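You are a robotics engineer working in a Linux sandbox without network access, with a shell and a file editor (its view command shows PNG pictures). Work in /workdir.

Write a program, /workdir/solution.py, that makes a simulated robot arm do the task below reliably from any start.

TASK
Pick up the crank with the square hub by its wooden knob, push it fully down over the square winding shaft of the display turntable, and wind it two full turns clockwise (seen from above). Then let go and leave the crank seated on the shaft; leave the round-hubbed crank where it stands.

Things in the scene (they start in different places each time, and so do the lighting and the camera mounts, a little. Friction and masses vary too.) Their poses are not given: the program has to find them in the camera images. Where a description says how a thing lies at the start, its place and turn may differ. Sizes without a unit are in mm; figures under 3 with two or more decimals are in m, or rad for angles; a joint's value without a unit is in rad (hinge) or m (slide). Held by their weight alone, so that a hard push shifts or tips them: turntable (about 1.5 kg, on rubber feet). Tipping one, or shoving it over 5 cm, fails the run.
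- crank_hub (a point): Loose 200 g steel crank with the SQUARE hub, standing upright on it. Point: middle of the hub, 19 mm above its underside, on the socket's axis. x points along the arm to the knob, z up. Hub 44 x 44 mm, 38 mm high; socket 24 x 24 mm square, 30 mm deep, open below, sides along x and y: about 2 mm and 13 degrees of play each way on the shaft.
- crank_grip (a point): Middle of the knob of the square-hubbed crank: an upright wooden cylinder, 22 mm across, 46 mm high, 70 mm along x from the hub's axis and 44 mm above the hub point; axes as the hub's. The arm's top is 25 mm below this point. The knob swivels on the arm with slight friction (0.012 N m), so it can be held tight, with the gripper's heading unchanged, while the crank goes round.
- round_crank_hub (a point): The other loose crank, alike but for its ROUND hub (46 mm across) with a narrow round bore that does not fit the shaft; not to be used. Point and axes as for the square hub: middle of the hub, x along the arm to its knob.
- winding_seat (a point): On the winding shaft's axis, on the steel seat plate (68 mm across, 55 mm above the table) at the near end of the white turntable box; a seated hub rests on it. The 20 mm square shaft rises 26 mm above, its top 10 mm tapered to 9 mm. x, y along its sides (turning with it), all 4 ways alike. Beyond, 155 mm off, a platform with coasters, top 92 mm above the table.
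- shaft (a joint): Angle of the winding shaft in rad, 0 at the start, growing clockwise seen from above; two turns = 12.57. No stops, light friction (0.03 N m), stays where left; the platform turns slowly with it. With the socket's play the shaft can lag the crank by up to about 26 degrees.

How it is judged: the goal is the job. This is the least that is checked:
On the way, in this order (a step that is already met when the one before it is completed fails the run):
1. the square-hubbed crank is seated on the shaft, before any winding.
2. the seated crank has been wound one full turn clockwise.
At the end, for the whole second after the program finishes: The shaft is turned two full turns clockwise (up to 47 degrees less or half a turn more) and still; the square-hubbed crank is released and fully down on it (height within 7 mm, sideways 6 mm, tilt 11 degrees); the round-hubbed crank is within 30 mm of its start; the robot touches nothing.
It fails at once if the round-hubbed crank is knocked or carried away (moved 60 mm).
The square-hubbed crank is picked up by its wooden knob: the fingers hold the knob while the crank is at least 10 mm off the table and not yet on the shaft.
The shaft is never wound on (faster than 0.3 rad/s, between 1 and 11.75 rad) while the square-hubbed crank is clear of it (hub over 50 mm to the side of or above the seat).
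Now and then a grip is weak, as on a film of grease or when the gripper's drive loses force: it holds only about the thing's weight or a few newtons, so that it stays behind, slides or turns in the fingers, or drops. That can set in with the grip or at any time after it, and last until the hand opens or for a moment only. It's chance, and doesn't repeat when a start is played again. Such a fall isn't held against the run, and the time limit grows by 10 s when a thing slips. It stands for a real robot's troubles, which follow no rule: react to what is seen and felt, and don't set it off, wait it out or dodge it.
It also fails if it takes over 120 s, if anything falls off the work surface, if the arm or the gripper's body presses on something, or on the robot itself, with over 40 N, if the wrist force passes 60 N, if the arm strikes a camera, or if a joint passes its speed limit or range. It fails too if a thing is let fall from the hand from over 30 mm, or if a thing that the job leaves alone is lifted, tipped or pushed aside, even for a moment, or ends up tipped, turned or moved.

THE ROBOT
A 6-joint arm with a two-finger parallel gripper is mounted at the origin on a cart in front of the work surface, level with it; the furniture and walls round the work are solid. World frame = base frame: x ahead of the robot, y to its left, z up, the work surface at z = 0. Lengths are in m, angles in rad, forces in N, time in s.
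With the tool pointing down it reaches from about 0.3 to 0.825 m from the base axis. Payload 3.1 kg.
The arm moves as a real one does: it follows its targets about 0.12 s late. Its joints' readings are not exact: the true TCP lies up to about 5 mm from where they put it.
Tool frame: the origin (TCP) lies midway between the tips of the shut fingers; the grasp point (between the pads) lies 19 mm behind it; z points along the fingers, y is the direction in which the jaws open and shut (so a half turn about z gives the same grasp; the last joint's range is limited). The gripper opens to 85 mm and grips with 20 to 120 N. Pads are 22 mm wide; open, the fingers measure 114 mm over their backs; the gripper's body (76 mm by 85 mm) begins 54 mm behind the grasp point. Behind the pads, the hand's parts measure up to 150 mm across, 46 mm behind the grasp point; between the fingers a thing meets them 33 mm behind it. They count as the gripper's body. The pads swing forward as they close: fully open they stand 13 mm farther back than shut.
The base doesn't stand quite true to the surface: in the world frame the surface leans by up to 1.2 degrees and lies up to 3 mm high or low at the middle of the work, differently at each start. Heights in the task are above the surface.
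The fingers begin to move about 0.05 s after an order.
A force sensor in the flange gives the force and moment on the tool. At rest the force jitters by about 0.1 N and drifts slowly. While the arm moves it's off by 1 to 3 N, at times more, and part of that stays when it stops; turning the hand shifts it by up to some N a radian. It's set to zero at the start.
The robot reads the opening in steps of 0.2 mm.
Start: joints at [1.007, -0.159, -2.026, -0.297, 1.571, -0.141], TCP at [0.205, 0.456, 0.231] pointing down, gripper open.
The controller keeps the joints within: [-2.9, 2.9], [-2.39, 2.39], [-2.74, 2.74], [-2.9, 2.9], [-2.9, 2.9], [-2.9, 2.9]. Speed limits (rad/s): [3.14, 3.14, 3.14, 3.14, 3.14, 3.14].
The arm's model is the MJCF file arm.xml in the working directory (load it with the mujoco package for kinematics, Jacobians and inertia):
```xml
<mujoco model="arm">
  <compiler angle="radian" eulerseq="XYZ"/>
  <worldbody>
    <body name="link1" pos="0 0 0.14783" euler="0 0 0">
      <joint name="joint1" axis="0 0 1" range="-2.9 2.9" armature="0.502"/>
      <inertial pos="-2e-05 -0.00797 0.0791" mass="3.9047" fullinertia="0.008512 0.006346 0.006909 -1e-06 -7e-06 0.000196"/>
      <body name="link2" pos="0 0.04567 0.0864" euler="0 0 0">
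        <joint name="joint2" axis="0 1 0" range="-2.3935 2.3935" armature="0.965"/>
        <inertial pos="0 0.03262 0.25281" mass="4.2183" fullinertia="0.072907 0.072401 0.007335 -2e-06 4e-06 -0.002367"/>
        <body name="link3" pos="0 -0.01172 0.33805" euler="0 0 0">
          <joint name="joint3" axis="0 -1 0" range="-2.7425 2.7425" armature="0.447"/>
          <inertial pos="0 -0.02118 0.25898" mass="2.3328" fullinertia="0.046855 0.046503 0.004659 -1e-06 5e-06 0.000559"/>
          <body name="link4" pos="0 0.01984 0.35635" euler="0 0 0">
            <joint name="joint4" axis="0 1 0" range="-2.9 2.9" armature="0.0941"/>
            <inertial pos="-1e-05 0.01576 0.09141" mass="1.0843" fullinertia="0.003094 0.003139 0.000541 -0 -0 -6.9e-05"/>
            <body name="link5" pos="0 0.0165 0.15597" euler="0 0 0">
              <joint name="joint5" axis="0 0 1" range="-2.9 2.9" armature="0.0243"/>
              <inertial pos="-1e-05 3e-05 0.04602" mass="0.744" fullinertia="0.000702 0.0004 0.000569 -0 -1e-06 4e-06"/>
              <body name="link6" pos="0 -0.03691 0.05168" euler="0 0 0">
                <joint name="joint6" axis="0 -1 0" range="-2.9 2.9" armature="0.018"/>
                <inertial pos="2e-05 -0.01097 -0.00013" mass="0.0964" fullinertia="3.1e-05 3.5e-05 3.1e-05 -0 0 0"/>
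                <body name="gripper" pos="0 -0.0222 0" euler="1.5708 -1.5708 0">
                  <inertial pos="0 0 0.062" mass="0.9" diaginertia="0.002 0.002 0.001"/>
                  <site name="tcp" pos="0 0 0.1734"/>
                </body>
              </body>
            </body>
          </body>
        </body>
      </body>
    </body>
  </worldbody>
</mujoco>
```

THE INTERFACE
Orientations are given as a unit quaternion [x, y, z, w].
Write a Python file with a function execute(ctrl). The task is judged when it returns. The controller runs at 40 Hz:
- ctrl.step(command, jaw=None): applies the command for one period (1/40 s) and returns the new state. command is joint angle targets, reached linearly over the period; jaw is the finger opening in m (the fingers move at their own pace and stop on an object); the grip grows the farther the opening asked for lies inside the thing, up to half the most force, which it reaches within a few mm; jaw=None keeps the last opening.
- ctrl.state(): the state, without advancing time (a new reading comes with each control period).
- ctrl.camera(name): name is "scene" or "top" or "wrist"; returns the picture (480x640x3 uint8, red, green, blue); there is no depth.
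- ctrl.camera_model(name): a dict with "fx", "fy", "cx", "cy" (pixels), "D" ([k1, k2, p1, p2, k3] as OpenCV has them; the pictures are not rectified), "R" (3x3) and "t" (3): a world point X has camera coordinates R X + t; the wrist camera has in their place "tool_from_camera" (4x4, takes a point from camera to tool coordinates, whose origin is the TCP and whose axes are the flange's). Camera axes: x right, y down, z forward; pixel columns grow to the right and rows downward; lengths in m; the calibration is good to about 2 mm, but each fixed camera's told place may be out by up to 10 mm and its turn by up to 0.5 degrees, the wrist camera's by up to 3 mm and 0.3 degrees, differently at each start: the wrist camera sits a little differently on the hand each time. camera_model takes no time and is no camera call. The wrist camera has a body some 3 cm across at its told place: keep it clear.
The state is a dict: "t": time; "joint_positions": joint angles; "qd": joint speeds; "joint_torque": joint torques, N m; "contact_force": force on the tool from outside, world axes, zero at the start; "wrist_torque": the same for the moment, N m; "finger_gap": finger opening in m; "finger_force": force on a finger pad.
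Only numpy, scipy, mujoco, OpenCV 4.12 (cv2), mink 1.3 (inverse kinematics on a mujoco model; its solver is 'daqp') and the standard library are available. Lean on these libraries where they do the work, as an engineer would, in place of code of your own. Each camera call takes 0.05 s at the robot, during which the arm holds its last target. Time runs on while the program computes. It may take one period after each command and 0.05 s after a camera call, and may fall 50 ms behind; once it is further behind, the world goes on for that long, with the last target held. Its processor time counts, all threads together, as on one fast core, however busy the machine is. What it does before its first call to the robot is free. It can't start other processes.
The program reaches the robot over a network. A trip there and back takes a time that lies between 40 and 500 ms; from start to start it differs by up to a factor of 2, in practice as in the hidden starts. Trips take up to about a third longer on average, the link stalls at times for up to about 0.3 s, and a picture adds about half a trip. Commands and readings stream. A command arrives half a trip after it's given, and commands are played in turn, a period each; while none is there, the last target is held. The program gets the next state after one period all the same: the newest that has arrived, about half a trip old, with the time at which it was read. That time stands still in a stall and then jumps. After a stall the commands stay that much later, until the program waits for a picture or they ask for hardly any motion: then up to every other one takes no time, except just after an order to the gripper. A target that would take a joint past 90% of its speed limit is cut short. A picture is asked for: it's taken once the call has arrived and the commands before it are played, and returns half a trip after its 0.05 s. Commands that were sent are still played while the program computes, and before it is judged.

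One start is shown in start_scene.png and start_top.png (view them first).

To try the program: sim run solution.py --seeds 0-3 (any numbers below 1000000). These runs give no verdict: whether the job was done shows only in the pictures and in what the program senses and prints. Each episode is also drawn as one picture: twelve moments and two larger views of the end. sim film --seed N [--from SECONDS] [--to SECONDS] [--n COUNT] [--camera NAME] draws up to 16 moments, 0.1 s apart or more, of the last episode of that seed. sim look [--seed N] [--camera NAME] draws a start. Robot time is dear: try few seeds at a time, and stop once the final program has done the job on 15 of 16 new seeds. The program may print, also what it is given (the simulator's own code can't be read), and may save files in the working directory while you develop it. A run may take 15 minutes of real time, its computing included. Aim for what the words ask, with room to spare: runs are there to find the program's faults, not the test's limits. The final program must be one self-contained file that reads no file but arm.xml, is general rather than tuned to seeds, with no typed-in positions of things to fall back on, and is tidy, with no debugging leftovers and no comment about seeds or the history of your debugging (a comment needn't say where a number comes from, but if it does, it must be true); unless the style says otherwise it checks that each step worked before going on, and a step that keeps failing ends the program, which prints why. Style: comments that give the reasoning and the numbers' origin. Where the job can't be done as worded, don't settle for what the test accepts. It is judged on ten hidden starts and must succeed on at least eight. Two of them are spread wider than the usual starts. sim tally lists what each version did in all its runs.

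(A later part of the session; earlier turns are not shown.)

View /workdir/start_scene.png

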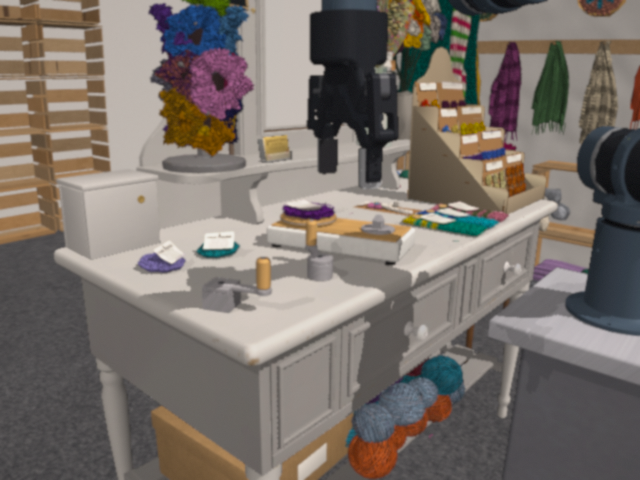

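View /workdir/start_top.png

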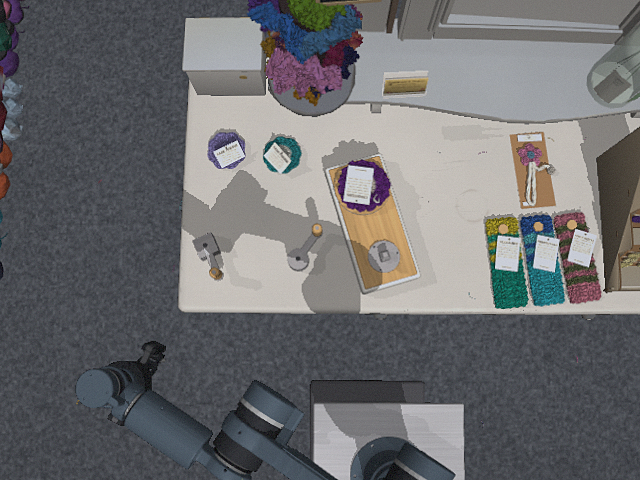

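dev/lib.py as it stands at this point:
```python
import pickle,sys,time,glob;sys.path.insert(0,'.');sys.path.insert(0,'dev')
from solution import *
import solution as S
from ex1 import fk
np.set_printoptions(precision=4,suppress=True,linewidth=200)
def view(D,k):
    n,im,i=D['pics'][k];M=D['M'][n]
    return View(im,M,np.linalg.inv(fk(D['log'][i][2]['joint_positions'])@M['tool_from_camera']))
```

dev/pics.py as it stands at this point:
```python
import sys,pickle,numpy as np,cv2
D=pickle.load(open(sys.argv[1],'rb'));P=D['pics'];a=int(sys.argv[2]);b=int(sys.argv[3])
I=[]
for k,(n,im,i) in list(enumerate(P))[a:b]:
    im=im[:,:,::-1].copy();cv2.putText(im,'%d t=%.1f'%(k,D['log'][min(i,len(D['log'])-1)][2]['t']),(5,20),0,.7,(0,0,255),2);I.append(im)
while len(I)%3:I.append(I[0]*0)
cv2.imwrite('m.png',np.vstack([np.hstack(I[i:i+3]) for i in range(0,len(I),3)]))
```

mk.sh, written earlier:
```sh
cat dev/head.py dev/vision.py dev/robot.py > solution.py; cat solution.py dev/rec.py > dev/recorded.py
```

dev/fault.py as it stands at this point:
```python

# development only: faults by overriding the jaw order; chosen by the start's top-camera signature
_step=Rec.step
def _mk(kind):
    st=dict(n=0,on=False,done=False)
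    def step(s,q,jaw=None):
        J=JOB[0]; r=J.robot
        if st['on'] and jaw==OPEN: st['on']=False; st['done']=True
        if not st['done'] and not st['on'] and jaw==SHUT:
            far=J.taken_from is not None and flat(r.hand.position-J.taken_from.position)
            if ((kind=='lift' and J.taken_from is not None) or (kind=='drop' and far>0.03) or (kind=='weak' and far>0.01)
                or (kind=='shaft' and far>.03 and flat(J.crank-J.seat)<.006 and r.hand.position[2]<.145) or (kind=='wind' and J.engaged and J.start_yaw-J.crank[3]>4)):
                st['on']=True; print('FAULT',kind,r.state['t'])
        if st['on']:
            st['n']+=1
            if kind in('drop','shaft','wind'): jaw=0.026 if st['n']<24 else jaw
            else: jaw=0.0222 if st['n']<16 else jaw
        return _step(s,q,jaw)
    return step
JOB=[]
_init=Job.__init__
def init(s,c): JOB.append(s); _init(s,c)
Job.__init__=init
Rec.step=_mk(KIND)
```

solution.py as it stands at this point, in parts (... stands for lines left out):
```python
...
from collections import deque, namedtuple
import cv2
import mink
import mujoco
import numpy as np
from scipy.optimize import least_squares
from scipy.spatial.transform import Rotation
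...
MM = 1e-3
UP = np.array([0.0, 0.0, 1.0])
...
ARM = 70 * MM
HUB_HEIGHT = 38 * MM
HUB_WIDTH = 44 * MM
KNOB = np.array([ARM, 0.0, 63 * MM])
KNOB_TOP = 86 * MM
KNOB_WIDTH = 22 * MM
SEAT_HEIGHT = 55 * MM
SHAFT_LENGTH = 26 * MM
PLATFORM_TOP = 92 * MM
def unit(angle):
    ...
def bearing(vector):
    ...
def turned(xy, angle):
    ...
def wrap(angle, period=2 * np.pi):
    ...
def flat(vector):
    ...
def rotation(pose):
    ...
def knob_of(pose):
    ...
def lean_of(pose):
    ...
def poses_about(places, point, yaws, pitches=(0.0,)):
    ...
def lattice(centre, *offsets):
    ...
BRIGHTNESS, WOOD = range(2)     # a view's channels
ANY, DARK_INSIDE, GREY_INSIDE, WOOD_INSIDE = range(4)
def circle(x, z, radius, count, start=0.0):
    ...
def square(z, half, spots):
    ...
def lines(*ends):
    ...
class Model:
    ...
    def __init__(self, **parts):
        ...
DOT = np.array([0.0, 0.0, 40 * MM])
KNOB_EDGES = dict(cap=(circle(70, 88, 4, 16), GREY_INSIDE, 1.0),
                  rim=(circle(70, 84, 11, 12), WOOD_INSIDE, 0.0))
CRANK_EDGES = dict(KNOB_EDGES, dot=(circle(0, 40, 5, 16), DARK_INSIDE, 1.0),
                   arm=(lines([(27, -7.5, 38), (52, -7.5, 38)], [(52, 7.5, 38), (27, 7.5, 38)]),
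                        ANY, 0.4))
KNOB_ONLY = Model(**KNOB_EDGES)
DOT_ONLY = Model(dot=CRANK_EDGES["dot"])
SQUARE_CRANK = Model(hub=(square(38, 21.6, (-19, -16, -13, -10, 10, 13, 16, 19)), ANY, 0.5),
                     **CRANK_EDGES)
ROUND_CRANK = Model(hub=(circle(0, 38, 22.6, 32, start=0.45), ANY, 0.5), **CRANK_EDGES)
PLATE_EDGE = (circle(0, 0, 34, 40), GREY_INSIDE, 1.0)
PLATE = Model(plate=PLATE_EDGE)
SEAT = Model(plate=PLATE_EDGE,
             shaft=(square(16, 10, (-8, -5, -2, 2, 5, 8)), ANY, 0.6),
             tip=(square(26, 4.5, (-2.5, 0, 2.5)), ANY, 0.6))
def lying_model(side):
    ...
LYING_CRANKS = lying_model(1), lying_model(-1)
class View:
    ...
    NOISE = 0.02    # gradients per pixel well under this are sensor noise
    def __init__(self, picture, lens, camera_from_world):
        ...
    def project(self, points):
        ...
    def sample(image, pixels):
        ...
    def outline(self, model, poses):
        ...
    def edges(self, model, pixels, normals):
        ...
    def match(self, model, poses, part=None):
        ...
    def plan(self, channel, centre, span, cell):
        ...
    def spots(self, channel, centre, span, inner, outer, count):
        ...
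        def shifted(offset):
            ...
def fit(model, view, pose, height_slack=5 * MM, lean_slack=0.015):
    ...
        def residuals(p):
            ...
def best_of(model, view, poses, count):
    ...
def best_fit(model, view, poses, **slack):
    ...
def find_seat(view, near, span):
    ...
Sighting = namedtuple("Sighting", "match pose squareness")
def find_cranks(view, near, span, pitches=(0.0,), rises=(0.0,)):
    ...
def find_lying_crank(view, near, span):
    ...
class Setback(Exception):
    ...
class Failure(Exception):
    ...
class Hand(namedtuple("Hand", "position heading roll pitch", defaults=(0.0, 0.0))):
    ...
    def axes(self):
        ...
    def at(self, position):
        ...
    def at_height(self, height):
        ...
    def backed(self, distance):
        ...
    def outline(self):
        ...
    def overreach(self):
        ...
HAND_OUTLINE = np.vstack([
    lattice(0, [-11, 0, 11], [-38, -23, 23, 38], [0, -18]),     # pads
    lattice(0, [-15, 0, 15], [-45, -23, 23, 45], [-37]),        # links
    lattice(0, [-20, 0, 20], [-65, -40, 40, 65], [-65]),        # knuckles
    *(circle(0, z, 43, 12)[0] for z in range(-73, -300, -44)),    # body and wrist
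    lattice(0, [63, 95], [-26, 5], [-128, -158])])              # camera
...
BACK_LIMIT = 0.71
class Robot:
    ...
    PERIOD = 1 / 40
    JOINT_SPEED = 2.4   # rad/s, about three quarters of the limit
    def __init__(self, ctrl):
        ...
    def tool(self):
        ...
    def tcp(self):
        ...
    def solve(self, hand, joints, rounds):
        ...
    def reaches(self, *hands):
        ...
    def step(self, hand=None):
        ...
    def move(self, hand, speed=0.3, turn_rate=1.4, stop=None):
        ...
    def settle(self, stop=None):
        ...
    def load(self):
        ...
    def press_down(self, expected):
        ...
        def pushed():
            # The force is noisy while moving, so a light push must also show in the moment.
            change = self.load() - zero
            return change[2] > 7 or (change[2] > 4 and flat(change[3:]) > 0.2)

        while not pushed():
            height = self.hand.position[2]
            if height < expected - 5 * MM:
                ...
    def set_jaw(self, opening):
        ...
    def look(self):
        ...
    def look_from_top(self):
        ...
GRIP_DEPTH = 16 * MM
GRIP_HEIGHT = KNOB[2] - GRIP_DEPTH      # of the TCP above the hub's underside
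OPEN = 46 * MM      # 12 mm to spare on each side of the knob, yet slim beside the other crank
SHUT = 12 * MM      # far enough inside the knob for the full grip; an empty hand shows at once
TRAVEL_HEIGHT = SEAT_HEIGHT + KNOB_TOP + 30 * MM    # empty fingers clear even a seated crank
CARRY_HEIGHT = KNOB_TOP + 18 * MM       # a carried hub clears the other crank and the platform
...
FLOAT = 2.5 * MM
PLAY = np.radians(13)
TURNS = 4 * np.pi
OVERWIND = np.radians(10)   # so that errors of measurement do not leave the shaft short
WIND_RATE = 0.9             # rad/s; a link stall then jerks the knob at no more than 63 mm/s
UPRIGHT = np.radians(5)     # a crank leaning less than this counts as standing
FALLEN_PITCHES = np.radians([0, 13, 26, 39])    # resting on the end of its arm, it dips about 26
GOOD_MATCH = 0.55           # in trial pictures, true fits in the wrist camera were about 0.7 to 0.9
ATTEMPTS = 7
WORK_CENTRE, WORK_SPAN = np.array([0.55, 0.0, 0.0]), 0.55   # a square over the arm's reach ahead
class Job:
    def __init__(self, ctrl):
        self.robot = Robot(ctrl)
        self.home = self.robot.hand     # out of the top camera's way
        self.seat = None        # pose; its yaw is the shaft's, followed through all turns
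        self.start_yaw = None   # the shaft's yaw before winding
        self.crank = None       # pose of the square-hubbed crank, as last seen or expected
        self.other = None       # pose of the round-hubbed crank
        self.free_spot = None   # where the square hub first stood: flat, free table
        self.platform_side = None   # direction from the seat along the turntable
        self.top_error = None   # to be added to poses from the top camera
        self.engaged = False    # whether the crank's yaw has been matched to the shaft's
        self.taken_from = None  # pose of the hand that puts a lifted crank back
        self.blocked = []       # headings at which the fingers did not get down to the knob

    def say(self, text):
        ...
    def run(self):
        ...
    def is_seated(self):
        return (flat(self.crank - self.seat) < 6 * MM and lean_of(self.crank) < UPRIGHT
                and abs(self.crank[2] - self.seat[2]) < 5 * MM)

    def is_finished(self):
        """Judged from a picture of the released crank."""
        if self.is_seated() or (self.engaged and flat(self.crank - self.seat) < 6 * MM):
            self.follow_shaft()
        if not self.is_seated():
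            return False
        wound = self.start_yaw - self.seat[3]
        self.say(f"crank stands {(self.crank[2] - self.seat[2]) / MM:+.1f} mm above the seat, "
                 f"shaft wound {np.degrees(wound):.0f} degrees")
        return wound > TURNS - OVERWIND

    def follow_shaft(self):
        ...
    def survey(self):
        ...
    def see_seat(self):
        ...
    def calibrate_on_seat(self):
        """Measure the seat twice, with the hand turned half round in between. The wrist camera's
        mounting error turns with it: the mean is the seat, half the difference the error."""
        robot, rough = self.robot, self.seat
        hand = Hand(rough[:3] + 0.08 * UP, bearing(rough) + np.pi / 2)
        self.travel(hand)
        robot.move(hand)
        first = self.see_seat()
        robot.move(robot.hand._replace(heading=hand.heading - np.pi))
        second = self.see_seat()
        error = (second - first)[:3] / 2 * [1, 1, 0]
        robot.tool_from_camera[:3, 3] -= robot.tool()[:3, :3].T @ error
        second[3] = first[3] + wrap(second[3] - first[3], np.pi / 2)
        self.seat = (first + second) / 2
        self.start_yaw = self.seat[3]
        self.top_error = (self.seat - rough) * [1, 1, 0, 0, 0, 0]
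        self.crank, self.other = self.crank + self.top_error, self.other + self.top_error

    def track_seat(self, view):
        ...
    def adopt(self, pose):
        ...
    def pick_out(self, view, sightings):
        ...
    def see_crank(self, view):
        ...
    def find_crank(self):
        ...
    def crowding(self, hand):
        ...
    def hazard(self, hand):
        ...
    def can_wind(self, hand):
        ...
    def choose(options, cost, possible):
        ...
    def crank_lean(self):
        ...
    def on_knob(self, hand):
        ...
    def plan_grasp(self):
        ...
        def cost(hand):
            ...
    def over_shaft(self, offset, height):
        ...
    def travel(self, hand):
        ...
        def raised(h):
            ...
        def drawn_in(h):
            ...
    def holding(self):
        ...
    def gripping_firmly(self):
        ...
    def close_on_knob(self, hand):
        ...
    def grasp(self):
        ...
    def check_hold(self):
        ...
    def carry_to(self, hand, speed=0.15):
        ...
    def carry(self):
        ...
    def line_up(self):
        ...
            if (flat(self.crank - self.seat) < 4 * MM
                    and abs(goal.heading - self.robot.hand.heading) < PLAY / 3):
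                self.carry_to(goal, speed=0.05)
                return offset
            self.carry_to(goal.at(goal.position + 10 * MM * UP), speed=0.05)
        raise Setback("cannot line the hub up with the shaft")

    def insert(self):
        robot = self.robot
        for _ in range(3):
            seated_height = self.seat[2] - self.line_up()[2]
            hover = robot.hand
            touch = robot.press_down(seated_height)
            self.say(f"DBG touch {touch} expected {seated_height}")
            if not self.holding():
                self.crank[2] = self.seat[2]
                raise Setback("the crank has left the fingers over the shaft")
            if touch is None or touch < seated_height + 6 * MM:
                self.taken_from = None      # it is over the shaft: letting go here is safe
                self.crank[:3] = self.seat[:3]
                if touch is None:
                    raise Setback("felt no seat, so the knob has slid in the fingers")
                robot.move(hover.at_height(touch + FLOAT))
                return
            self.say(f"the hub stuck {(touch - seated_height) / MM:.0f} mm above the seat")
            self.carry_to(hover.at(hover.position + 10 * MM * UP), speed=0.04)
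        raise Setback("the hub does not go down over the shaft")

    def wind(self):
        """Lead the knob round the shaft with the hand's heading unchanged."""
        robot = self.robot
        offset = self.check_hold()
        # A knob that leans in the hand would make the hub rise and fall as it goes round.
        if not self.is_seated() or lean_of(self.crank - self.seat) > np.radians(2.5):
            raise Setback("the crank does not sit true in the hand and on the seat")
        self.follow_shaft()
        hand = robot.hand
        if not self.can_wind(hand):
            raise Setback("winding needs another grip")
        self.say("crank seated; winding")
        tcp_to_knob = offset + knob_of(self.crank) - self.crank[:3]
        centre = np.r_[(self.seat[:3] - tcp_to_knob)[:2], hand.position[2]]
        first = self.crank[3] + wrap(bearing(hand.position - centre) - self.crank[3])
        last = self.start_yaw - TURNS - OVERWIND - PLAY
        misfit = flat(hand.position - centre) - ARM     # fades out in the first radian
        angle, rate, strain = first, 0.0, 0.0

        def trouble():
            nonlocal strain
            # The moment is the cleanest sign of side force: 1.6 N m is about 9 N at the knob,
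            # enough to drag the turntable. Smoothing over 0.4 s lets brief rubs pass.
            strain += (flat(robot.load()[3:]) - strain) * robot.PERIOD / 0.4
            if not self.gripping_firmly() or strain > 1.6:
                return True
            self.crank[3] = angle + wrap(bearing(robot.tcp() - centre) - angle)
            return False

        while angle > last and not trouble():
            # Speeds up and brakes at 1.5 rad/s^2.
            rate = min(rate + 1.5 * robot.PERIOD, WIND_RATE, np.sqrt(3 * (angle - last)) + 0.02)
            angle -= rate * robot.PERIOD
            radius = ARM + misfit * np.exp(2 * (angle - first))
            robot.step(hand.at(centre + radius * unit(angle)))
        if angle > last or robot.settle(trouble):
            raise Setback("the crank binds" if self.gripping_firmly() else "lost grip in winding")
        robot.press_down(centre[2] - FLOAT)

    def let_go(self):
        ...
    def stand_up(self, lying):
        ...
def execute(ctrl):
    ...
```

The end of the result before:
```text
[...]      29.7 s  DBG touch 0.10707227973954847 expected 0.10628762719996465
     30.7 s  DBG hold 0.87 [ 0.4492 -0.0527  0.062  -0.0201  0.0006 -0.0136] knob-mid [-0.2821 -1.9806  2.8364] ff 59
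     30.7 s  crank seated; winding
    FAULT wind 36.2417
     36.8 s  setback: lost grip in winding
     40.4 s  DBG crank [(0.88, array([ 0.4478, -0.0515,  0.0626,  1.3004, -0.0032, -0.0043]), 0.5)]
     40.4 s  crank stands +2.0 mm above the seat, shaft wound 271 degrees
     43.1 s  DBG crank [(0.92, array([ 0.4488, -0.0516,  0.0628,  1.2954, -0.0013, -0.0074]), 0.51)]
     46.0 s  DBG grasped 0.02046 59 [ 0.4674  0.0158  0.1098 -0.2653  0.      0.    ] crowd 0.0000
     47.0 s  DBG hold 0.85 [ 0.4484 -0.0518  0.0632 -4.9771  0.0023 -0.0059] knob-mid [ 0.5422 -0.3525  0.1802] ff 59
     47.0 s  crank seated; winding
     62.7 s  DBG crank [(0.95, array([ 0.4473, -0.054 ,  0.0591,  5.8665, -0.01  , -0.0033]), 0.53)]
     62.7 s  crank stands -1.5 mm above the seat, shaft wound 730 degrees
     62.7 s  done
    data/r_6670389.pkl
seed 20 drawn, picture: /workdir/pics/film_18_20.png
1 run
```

```bash
cd /workdir; cat > dev/t10.py <<'E'
from lib import *
D=pickle.load(open('data/r_8557388.pkl','rb'));O=[]
def show(k,model,p,c,R=80):
    v=view(D,k);u=v.project(c);x,y=np.rint(u).astype(int);im=D['pics'][k][1][:,:,::-1]
    im=cv2.resize(im[y-R:y+R,x-R:x+R],(640,640),interpolation=cv2.INTER_CUBIC);s=320/R
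    for q in v.outline(model,p[None])[0][0]: cv2.circle(im,tuple(np.rint((q-[x-R,y-R]+.5)*s-.5).astype(int)),1,(0,0,255),-1)
    O.append(im)
for k in(1,2):
    m,p=find_seat(view(D,k),np.array([.482,-.04,.055]),.07);print(m,p);show(k,SEAT,p,p[:3])
for k,z in((4,[.416,.193,0.005]),(8,[.482,-.04,.06])):
    s=find_cranks(view(D,k),np.array(z),.06)[0];print(s);show(k,SQUARE_CRANK,s.pose,s.pose[:3]+DOT);show(k,SQUARE_CRANK,s.pose,knob_of(s.pose)+.01*UP,53)
cv2.imwrite('m.png',np.vstack([np.hstack([O[0],O[2],O[3]]),np.hstack([O[1],O[4],O[5]])]))
E
python dev/t10.py
```

View /workdir/m.png

```text
0.6970405000645026 [ 0.4811 -0.0415  0.0588  1.329  -0.0028 -0.0092]
0.7335073681533602 [ 0.4831 -0.0398  0.0597  1.3579 -0.0023 -0.0017]
Sighting(match=np.float64(0.8368570273412679), pose=array([ 0.4146,  0.1936,  0.0061,  2.1744,  0.002 , -0.0036]), squareness=np.float64(0.4958876048489614))
Sighting(match=np.float64(0.8244160273458202), pose=array([ 0.4808, -0.0408,  0.0637,  2.4768, -0.0012, -0.0084]), squareness=np.float64(0.47838756069341914))
```

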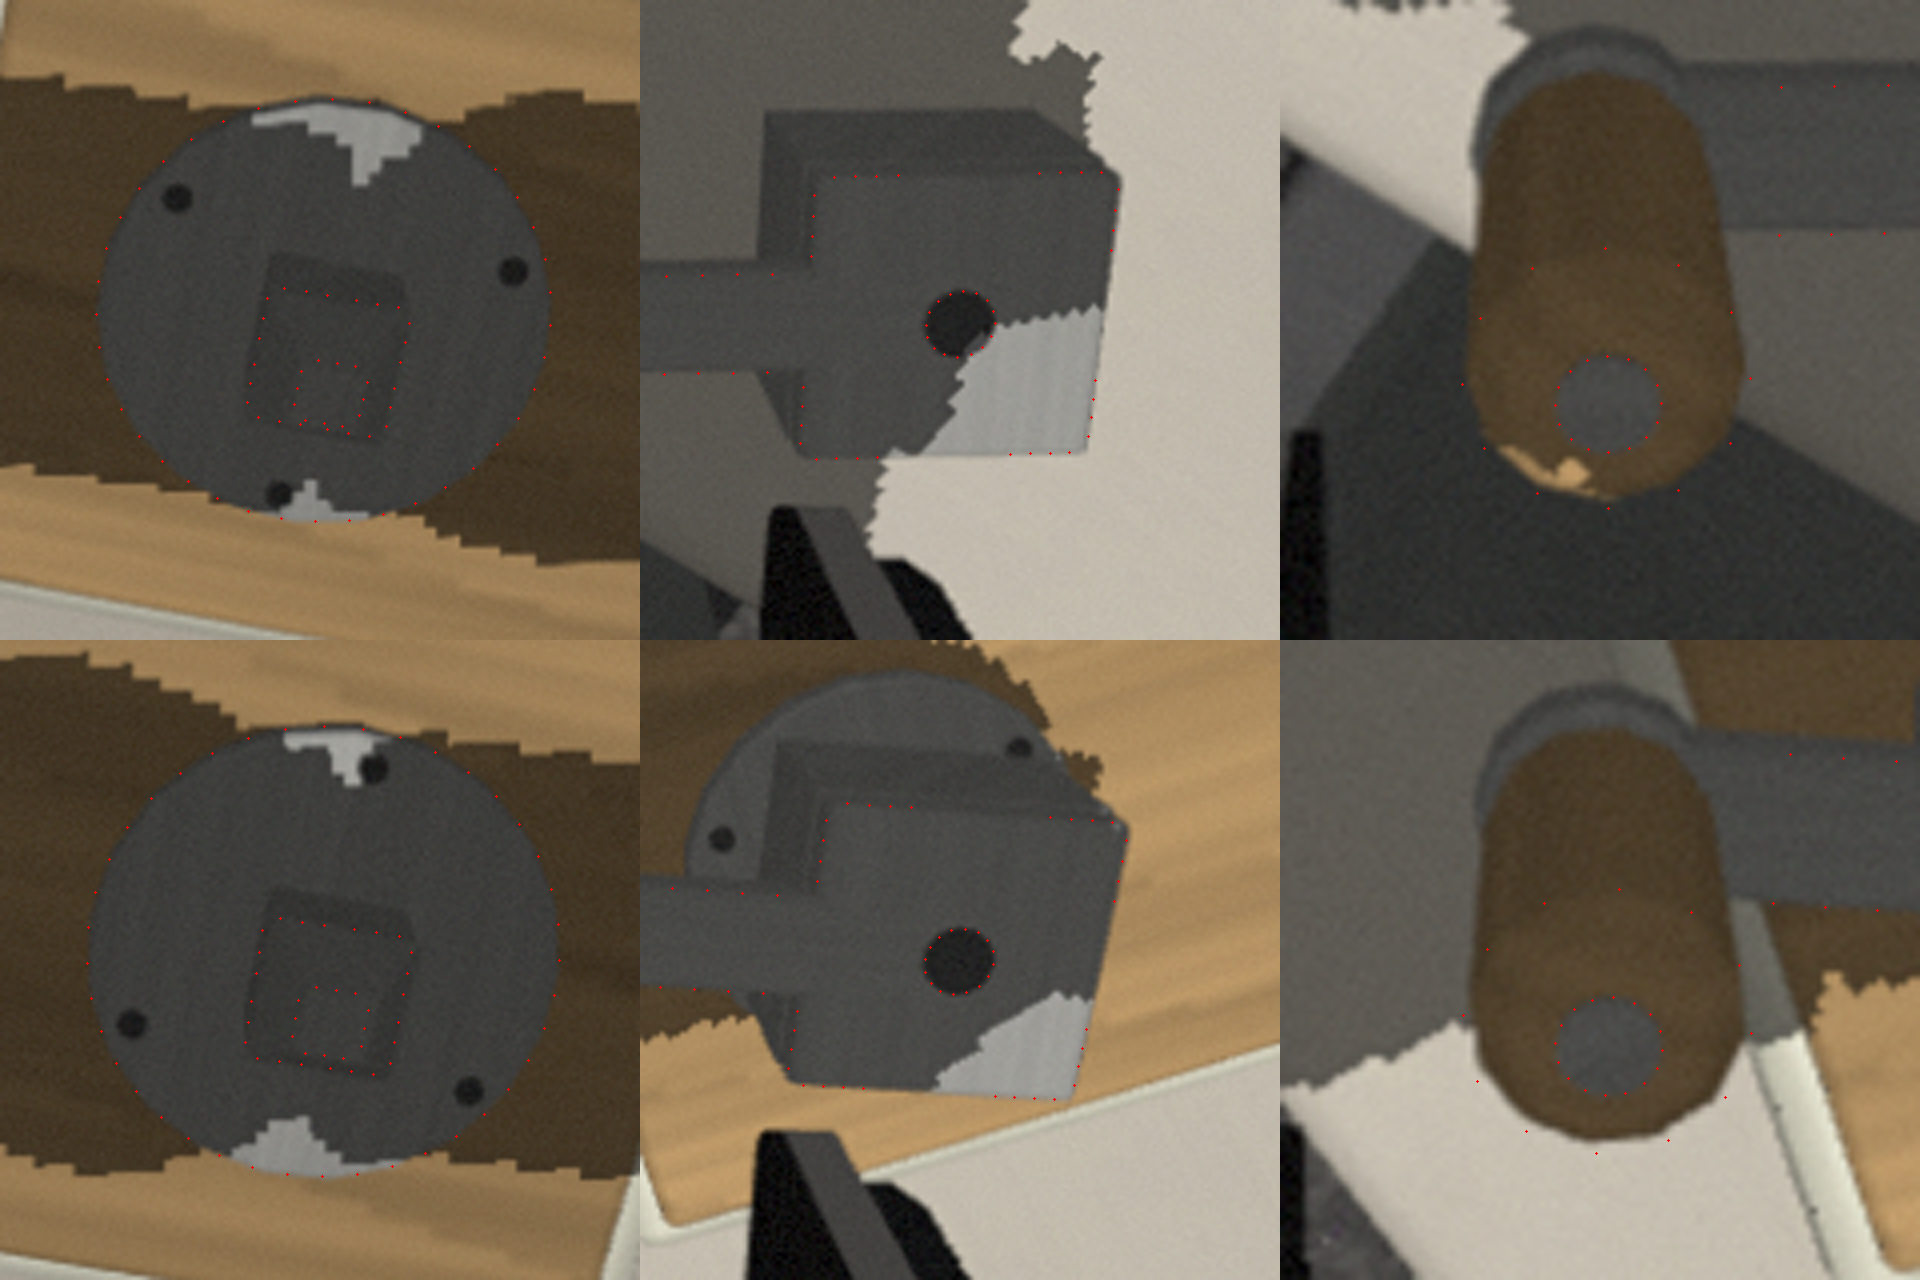

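```bash
cd /workdir; python - <<'E'
def rep(a,b):
    global s
    assert s.count(a)==1,a
    s=s.replace(a,b)
def between(a,b,new):
    global s
    i=s.index(a);j=s.index(b,i);s=s[:i]+new+s[j:]
s=open('dev/robot.py').read()
rep("        self.start_yaw = None ","        self.seated_level = None    # height at which the camera sees a hub that is fully down\n        self.start_yaw = None ")
rep("        self.start_yaw = self.seat[3]\n","        self.seated_level, self.start_yaw = self.seat[2:4]\n")
rep("abs(self.crank[2] - self.seat[2]) < 5 * MM","abs(self.crank[2] - self.seated_level) < 6 * MM")
rep("(self.crank[2] - self.seat[2]) / MM","(self.crank[2] - self.seated_level) / MM")
between("    def insert(self)","    def wind",'''    def insert(self):
        """The camera's heights are good to about 4 mm, while a hub that catches on the taper stops
        16 mm high or more. So a stop within 8 mm is the seat, and its height is trusted instead."""
        robot = self.robot
        for _ in range(3):
            offset = self.line_up()
            hover, expected = robot.hand, self.seat[2] - offset[2]
            touch = robot.press_down(expected)
            self.say(f"DBG touch {touch} expected {expected}")
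            self.crank[2] = self.seated_level
            if touch is None or not self.holding():
                self.taken_from = None      # it is over the shaft: letting go here is safe
                raise Setback("the knob slipped on the way down")
            if touch < expected + 8 * MM:
                self.taken_from = None
                self.seated_level = touch + offset[2]
                robot.move(hover.at_height(touch + FLOAT))
                return
            self.say(f"the hub stuck {(touch - expected) / MM:.0f} mm above the seat")
            self.carry_to(hover.at(hover.position + 10 * MM * UP), speed=0.04)
        raise Setback("the hub does not go down over the shaft")

''')
rep("lean_of(self.crank - self.seat) > np.radians(2.5)","lean_of(self.crank) > np.radians(3)")
rep("height < expected - 5 * MM","height < expected - 6 * MM")
open('dev/robot.py','w').write(s)
s=open('dev/fault.py').read()
rep("else: jaw=0.0222 if st['n']<16 else jaw","elif kind=='lift': jaw=0.026 if 14<st['n']<42 else jaw\n            else: jaw=0.025 if st['n']<4 else jaw")
open('dev/fault.py','w').write(s)
E
sh dev/mk.sh; F='DBG \(top\|seat\|plate\)';sim run dev/f_weak.py --seeds 18 | grep -v "$F"; sim run dev/f_lift.py --seeds 21 | grep -v "$F"
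```

```text
seed 18: ran (72.78 s, 3.1 s of it while the program computed)
  peaks (forces smoothed over 0.04 s; joint_speed as a share of its limit): {'wrist_N': 12.49, 'joint_speed': 0.7}
  printed:
     10.7 s  DBG crank [(0.8, array([ 0.4181,  0.191 ,  0.0066,  2.1728, -0.0012, -0.0056]), 0.45)]
     12.6 s  DBG crank [(0.82, array([ 0.4158,  0.1932,  0.0058,  2.1746,  0.0012, -0.004 ]), 0.47)]
     15.4 s  DBG grasped 0.020305 59 [0.3758 0.2507 0.0527 0.582  0.     0.    ] crowd 0.0000
     16.9 s  DBG hold 0.81 [0.4178 0.1953 0.0205 2.2014 0.0097 0.001 ] knob-mid [0.9563 0.3517 0.3776] ff 59
    FAULT weak 18.1167
     18.6 s  setback: the crank has left the fingers
     21.0 s  DBG crank [(0.85, array([0.4291, 0.2484, 0.0074, 3.293 , 0.0005, 0.0005]), 0.51)]
     23.8 s  DBG crank [(0.82, array([ 0.4272,  0.2499,  0.0083,  3.2894,  0.0001, -0.0069]), 0.51)]
     26.5 s  DBG grasped 0.020305 59 [0.3575 0.2396 0.0548 1.7089 0.     0.    ] crowd 0.0000
     28.1 s  DBG hold 0.80 [ 0.4269  0.2505  0.0212  3.3143 -0.0075 -0.0008] knob-mid [ 0.4066 -0.6495 -1.9552] ff 59
     31.6 s  DBG hold 0.78 [ 0.482  -0.0397  0.1038  2.8758 -0.0051  0.0039] knob-mid [ 0.0789 -0.582  -1.8539] ff 59
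     35.5 s  DBG touch 0.1272539442023458 expected 0.1080487195290391
     35.5 s  the hub stuck 19 mm above the seat
     37.1 s  DBG hold 0.80 [ 0.4827 -0.0444  0.101   2.8233 -0.0046  0.0037] knob-mid [ 0.0853 -0.6041 -1.8581] ff 59
     40.9 s  DBG touch 0.12695102469767713 expected 0.10803173140432937
     40.9 s  the hub stuck 19 mm above the seat
     42.5 s  DBG hold 0.79 [ 0.4831 -0.0423  0.1009  2.859  -0.0062  0.0034] knob-mid [ 0.1018 -0.7122 -1.9227] ff 59
     48.9 s  DBG touch 0.1119014580492513 expected 0.10805404935617952
     49.8 s  DBG hold 0.83 [ 0.4818 -0.0409  0.0644  2.8565 -0.0048  0.0005] knob-mid [ 0.0606  0.0058 -0.9494] ff 60
     49.8 s  crank seated; winding
     71.0 s  DBG crank [(0.82, array([ 0.4832, -0.0419,  0.0634,  2.4573, -0.0007, -0.0044]), 0.47)]
     71.0 s  crank stands +0.5 mm above the seat, shaft wound 730 degrees
     71.0 s  done
    data/r_8557388.pkl
seed 18 drawn, picture: /workdir/pics/film_19_18.png
1 run
seed 21: ran (60.87 s, 2.72 s of it while the program computed)
  peaks (forces smoothed over 0.04 s; joint_speed as a share of its limit): {'wrist_N': 10.97, 'joint_speed': 0.7}
  printed:
      9.8 s  DBG crank [(0.91, array([0.4926, 0.4046, 0.003 , 6.1358, 0.0001, 0.0024]), 0.5)]
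     11.7 s  DBG crank [(0.92, array([ 0.4915,  0.4049,  0.0031,  6.1333, -0.0017,  0.0003]), 0.57)]
     14.3 s  DBG grasped 0.02046 59 [ 0.5607  0.3946  0.0501 -1.7131  0.      0.    ] crowd 0.0000
    FAULT lift 14.2583
     15.8 s  DBG hold 0.81 [ 0.4902  0.4044  0.0039  6.1068  0.0041 -0.0027] knob-mid [ -1.5297  -2.9093 -14.0066] ff 59
     15.8 s  setback: the grip is too weak to lift the crank
     20.2 s  DBG crank [(0.91, array([0.4926, 0.405 , 0.0039, 6.1286, 0.0022, 0.0015]), 0.5)]
     22.0 s  DBG crank [(0.92, array([ 0.4918,  0.4042,  0.0029,  6.1251, -0.0013,  0.0022]), 0.54)]
     24.5 s  DBG grasped 0.02046 59 [ 0.5611  0.3932  0.0498 -1.7134  0.      0.    ] crowd 0.0000
     25.9 s  DBG hold 0.80 [ 0.4926  0.4053  0.0165  6.1076  0.002  -0.0031] knob-mid [ 0.194   0.0613 -0.9959] ff 59
     30.4 s  DBG hold 0.82 [ 0.4589  0.004   0.1045  6.0343  0.0025 -0.0047] knob-mid [ 0.1981 -0.2925 -0.4196] ff 59
     37.4 s  DBG touch 0.10964224469142025 expected 0.10740980713749972
     38.4 s  DBG hold 0.88 [ 0.4593  0.0035  0.0629  6.0253  0.0022 -0.0011] knob-mid [ 0.3411 -0.8568  0.3942] ff 60
     38.4 s  crank seated; winding
     58.9 s  DBG crank [(0.81, array([ 0.4598,  0.0045,  0.0621,  5.6229, -0.0057,  0.    ]), 0.57)]
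     58.9 s  crank stands +0.1 mm above the seat, shaft wound 730 degrees
     58.9 s  done
    data/r_7238765.pkl
seed 21 drawn, picture: /workdir/pics/film_20_21.png
1 run
```

```bash
cd /workdir; cat > dev/t11.py <<'E'
from lib import *
np.set_printoptions(precision=2,suppress=True,linewidth=200)
D=pickle.load(open('data/r_8557388.pkl','rb'));L=D['log']
for l in L[::8]:
    s=l[2]
    if 31.5<s['t']<42 or 44<s['t']<49.5: print('%.2f'%s['t'],'cmd',fk(l[0])[:3,3]*1e3,'act',fk(s['joint_positions'])[:3,3]*1e3,'F',s['contact_force'],'M',s['wrist_torque'])
E
python dev/t11.py; python dev/pics.py data/r_8557388.pkl 9 12
```

View /workdir/m.png

```text
31.92 cmd [415.15 -20.56 150.55] act [414.8  -20.37 152.95] F [ 0.03 -0.78 -2.4 ] M [0.02 0.14 0.02]
32.11 cmd [416.04 -21.25 143.28] act [414.83 -20.36 152.97] F [-0.26 -0.87 -2.15] M [0.02 0.14 0.03]
32.33 cmd [416.44 -21.55 140.05] act [415.16 -20.42 152.95] F [-0.06 -0.47 -2.01] M [0.02 0.15 0.02]
32.51 cmd [416.44 -21.55 140.05] act [418.25 -21.12 151.98] F [ 0.09 -0.43 -1.64] M [0.03 0.08 0.02]
32.70 cmd [416.44 -21.55 140.05] act [417.47 -21.56 143.6 ] F [ 0.64  0.27 -2.01] M [ 0.02  0.15 -0.  ]
32.89 cmd [416.44 -21.55 139.3 ] act [416.97 -21.63 140.8 ] F [-0.5  -0.27 -2.35] M [ 0.02  0.13 -0.01]
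33.12 cmd [416.44 -21.55 138.1 ] act [416.65 -21.56 140.31] F [-0.07 -0.04 -2.13] M [0.03 0.15 0.  ]
33.33 cmd [416.44 -21.55 136.9 ] act [416.5  -21.54 139.34] F [-0.3  -0.62 -1.63] M [0.01 0.16 0.01]
33.52 cmd [416.44 -21.55 135.7 ] act [416.47 -21.52 138.19] F [ 0.26 -0.67 -2.12] M [0.02 0.12 0.02]
33.74 cmd [416.44 -21.55 134.5 ] act [416.46 -21.52 136.89] F [ 0.44 -0.39 -2.05] M [0.02 0.14 0.02]
33.93 cmd [416.44 -21.55 133.3 ] act [416.47 -21.52 135.87] F [-0.31 -0.86 -1.2 ] M [0.01 0.16 0.02]
34.14 cmd [416.44 -21.55 132.1 ] act [416.45 -21.52 134.64] F [-0.31 -0.84 -1.66] M [0.02 0.15 0.02]
34.33 cmd [416.44 -21.55 130.9 ] act [416.45 -21.52 133.54] F [ 0.23 -0.8  -1.31] M [0.   0.16 0.03]
34.52 cmd [416.44 -21.55 129.7 ] act [416.45 -21.52 132.39] F [ 0.36 -0.98 -1.5 ] M [0.01 0.16 0.03]
34.67 cmd [416.44 -21.55 128.5 ] act [416.45 -21.52 131.44] F [-0.26 -0.9  -1.29] M [0.02 0.16 0.02]
34.92 cmd [416.44 -21.55 127.3 ] act [416.45 -21.52 129.94] F [-0.94 -1.   -1.96] M [0.02 0.14 0.02]
35.12 cmd [416.44 -21.55 126.1 ] act [416.45 -21.52 128.79] F [-0.28 -0.93 -1.94] M [0.02 0.15 0.04]
35.33 cmd [416.44 -21.55 124.9 ] act [416.44 -21.5  127.52] F [-1.23 -0.68 -0.07] M [0.09 0.49 0.04]
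35.52 cmd [416.44 -21.55 127.31] act [416.72 -21.21 126.88] F [-6.74 -0.16  6.39] M [0.25 1.52 0.02]
35.74 cmd [416.44 -21.55 131.67] act [417.81 -16.5  126.37] F [-5.99  0.92  7.99] M [0.3  1.35 0.  ]
35.94 cmd [416.44 -21.55 140.38] act [415.98 -17.98 124.24] F [-0.07 -0.91 -2.42] M [-0.    0.2   0.02]
36.13 cmd [416.44 -21.55 148.01] act [413.98 -19.7  126.58] F [-0.01  0.15 -2.91] M [0.08 0.12 0.02]
36.34 cmd [416.44 -21.55 150.05] act [415.84 -21.16 138.16] F [-0.24 -0.09 -2.29] M [0.03 0.13 0.02]
36.52 cmd [416.44 -21.55 150.05] act [416.33 -21.48 146.05] F [-0.26 -0.15 -2.  ] M [0.03 0.12 0.01]
37.28 cmd [416.41 -21.56 149.38] act [416.42 -21.59 150.01] F [-0.03 -0.86 -2.01] M [0.02 0.14 0.03]
37.54 cmd [416.17 -21.61 143.33] act [416.43 -21.59 150.04] F [-0.08 -0.82 -1.99] M [0.02 0.14 0.02]
37.73 cmd [416.03 -21.65 140.03] act [416.43 -21.59 150.04] F [-0.26 -0.95 -2.42] M [0.03 0.12 0.03]
37.92 cmd [416.03 -21.65 140.03] act [418.25 -22.02 147.44] F [-0.64 -0.83 -2.89] M [0.02 0.14 0.02]
38.14 cmd [416.03 -21.65 140.03] act [416.66 -21.63 141.41] F [ 0.18  0.2  -2.63] M [0.04 0.13 0.  ]
38.32 cmd [416.03 -21.65 138.83] act [416.32 -21.56 140.54] F [ 0.52 -0.34 -2.  ] M [0.02 0.15 0.02]
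38.54 cmd [416.03 -21.65 137.63] act [416.16 -21.53 139.92] F [ 0.56 -0.64 -2.33] M [0.02 0.13 0.02]
38.73 cmd [416.03 -21.65 136.43] act [416.04 -21.78 138.76] F [ 0.43 -0.89 -1.34] M [0.01 0.16 0.02]
38.94 cmd [416.03 -21.65 135.23] act [416.03 -21.81 137.62] F [ 0.69 -1.42 -2.39] M [0.02 0.13 0.05]
39.12 cmd [416.03 -21.65 134.03] act [416.03 -21.81 136.52] F [ 0.54 -0.95 -2.22] M [0.02 0.14 0.03]
39.33 cmd [416.03 -21.65 132.83] act [416.03 -21.81 135.27] F [-0.1  -0.63 -1.76] M [0.02 0.14 0.02]
39.54 cmd [416.03 -21.65 131.63] act [416.03 -21.81 134.02] F [ 0.21 -0.4  -2.  ] M [ 0.02  0.13 -0.  ]
39.70 cmd [416.03 -21.65 130.43] act [416.04 -21.81 133.22] F [-0.26 -0.52 -1.8 ] M [0.03 0.15 0.01]
39.92 cmd [416.03 -21.65 129.23] act [416.03 -21.81 131.93] F [ 0.76 -1.07 -1.67] M [0.02 0.14 0.04]
40.13 cmd [416.03 -21.65 128.03] act [416.03 -21.81 130.63] F [ 0.39 -1.31 -2.18] M [0.02 0.13 0.04]
40.32 cmd [416.03 -21.65 126.83] act [416.03 -21.81 129.53] F [ 0.56 -1.14 -2.3 ] M [0.02 0.13 0.04]
40.51 cmd [416.03 -21.65 125.63] act [416.03 -21.81 128.38] F [ 0.29 -0.57 -2.36] M [0.03 0.13 0.  ]
40.70 cmd [416.03 -21.65 124.43] act [416.11 -21.8  127.4 ] F [-1.82  0.47  0.34] M [ 0.15  0.59 -0.  ]
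40.91 cmd [416.03 -21.65 126.65] act [416.26 -21.64 126.35] F [-1.48 -0.48 -1.24] M [0.17 0.61 0.02]
41.13 cmd [416.03 -21.65 129.74] act [415.9  -21.59 124.4 ] F [-0.42 -0.85 -2.23] M [0.08 0.31 0.03]
41.27 cmd [416.03 -21.65 137.91] act [415.92 -21.6  124.05] F [-0.54 -0.94 -2.93] M [0.09 0.31 0.03]
41.53 cmd [416.03 -21.65 146.44] act [413.51 -21.09 124.95] F [-0.23 -0.91 -3.65] M [0.03 0.15 0.04]
41.72 cmd [416.03 -21.65 150.03] act [415.22 -21.47 134.35] F [-0.   -0.45 -2.41] M [0.01 0.12 0.02]
41.94 cmd [416.03 -21.65 150.03] act [415.94 -21.62 145.18] F [-0.31 -0.53 -2.37] M [0.03 0.11 0.  ]
44.03 cmd [415.91 -21.39 136.6 ] act [415.92 -21.75 139.83] F [ 0.51 -0.59 -2.27] M [0.03 0.12 0.03]
44.30 cmd [415.91 -21.39 135.4 ] act [415.87 -21.74 138.35] F [ 0.6  -0.52 -2.48] M [0.02 0.13 0.03]
44.49 cmd [415.91 -21.39 134.2 ] act [415.87 -21.74 137.2 ] F [ 0.21 -0.64 -1.66] M [0.01 0.15 0.02]
44.70 cmd [415.91 -21.39 133.  ] act [415.89 -21.4  135.94] F [-0.3  -0.7  -2.48] M [0.02 0.12 0.02]
44.89 cmd [415.91 -21.39 131.8 ] act [415.89 -21.39 134.8 ] F [-0.49  0.13 -2.13] M [ 0.02  0.14 -0.  ]
45.08 cmd [415.91 -21.39 130.6 ] act [415.89 -21.39 133.65] F [-0.36  0.22 -1.91] M [ 0.02  0.15 -0.01]
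45.26 cmd [415.91 -21.39 129.4 ] act [415.89 -21.39 132.6 ] F [ 0.56 -0.41 -2.  ] M [0.01 0.14 0.01]
45.48 cmd [415.91 -21.39 128.2 ] act [415.92 -21.25 131.25] F [ 0.06 -0.86 -2.35] M [0.01 0.14 0.03]
45.69 cmd [415.91 -21.39 127.  ] act [415.92 -21.23 130.  ] F [ 0.16 -0.45 -2.49] M [0.03 0.13 0.01]
45.85 cmd [415.91 -21.39 125.8 ] act [415.92 -21.23 129.05] F [-0.02 -0.48 -2.26] M [0.03 0.13 0.01]
46.02 cmd [415.91 -21.39 124.6 ] act [415.92 -21.24 128.  ] F [ 0.12 -0.89 -2.52] M [0.02 0.12 0.03]
46.26 cmd [415.91 -21.39 123.4 ] act [415.87 -21.22 126.53] F [ 0.09 -0.49 -1.66] M [0.03 0.24 0.02]
46.49 cmd [415.91 -21.39 122.2 ] act [415.87 -21.22 125.14] F [-0.16  0.55 -1.98] M [ 0.06  0.27 -0.  ]
46.68 cmd [415.91 -21.39 121.  ] act [415.88 -21.22 124.  ] F [-0.42 -0.5  -1.85] M [0.07 0.3  0.02]
46.88 cmd [415.91 -21.39 119.8 ] act [415.89 -21.22 122.81] F [ 0.51 -0.38 -2.01] M [0.07 0.32 0.03]
47.09 cmd [415.91 -21.39 118.6 ] act [415.9  -21.22 121.57] F [-0.92  0.07 -1.73] M [ 0.06  0.34 -0.  ]
47.29 cmd [415.91 -21.39 117.4 ] act [415.91 -21.22 120.38] F [-1.56 -0.38 -1.92] M [0.08 0.34 0.01]
47.48 cmd [415.91 -21.39 116.2 ] act [415.91 -21.22 119.23] F [-0.85 -0.31 -2.28] M [0.08 0.34 0.  ]
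47.67 cmd [415.91 -21.39 115.  ] act [415.91 -21.22 118.09] F [-1.2   0.08 -2.07] M [ 0.07  0.36 -0.01]
47.90 cmd [415.91 -21.39 113.8 ] act [415.92 -21.22 116.74] F [-0.54 -0.49 -1.78] M [0.08 0.37 0.01]
48.09 cmd [415.91 -21.39 112.6 ] act [415.92 -21.22 115.59] F [-1.13 -0.81 -1.57] M [0.08 0.38 0.03]
48.28 cmd [415.91 -21.39 111.75] act [415.92 -21.22 114.44] F [-1.04 -0.76 -2.23] M [0.08 0.36 0.02]
48.50 cmd [415.91 -21.39 111.25] act [415.92 -21.22 113.14] F [-1.43 -0.31 -1.8 ] M [ 0.08  0.39 -0.  ]
48.70 cmd [415.91 -21.39 110.75] act [415.94 -21.21 112.13] F [-3.74 -0.37  0.13] M [0.15 0.72 0.  ]
48.88 cmd [415.91 -21.39 111.69] act [415.95 -21.16 111.72] F [-6.59  0.6   3.45] M [0.32 1.3  0.01]
49.09 cmd [415.91 -21.39 114.4 ] act [416.01 -21.16 111.34] F [-8.05  0.96  5.65] M [0.4  1.67 0.02]
49.27 cmd [415.91 -21.39 114.4 ] act [416.06 -21.15 111.08] F [-10.09   0.99   6.99] M [0.47 1.9  0.02]
```

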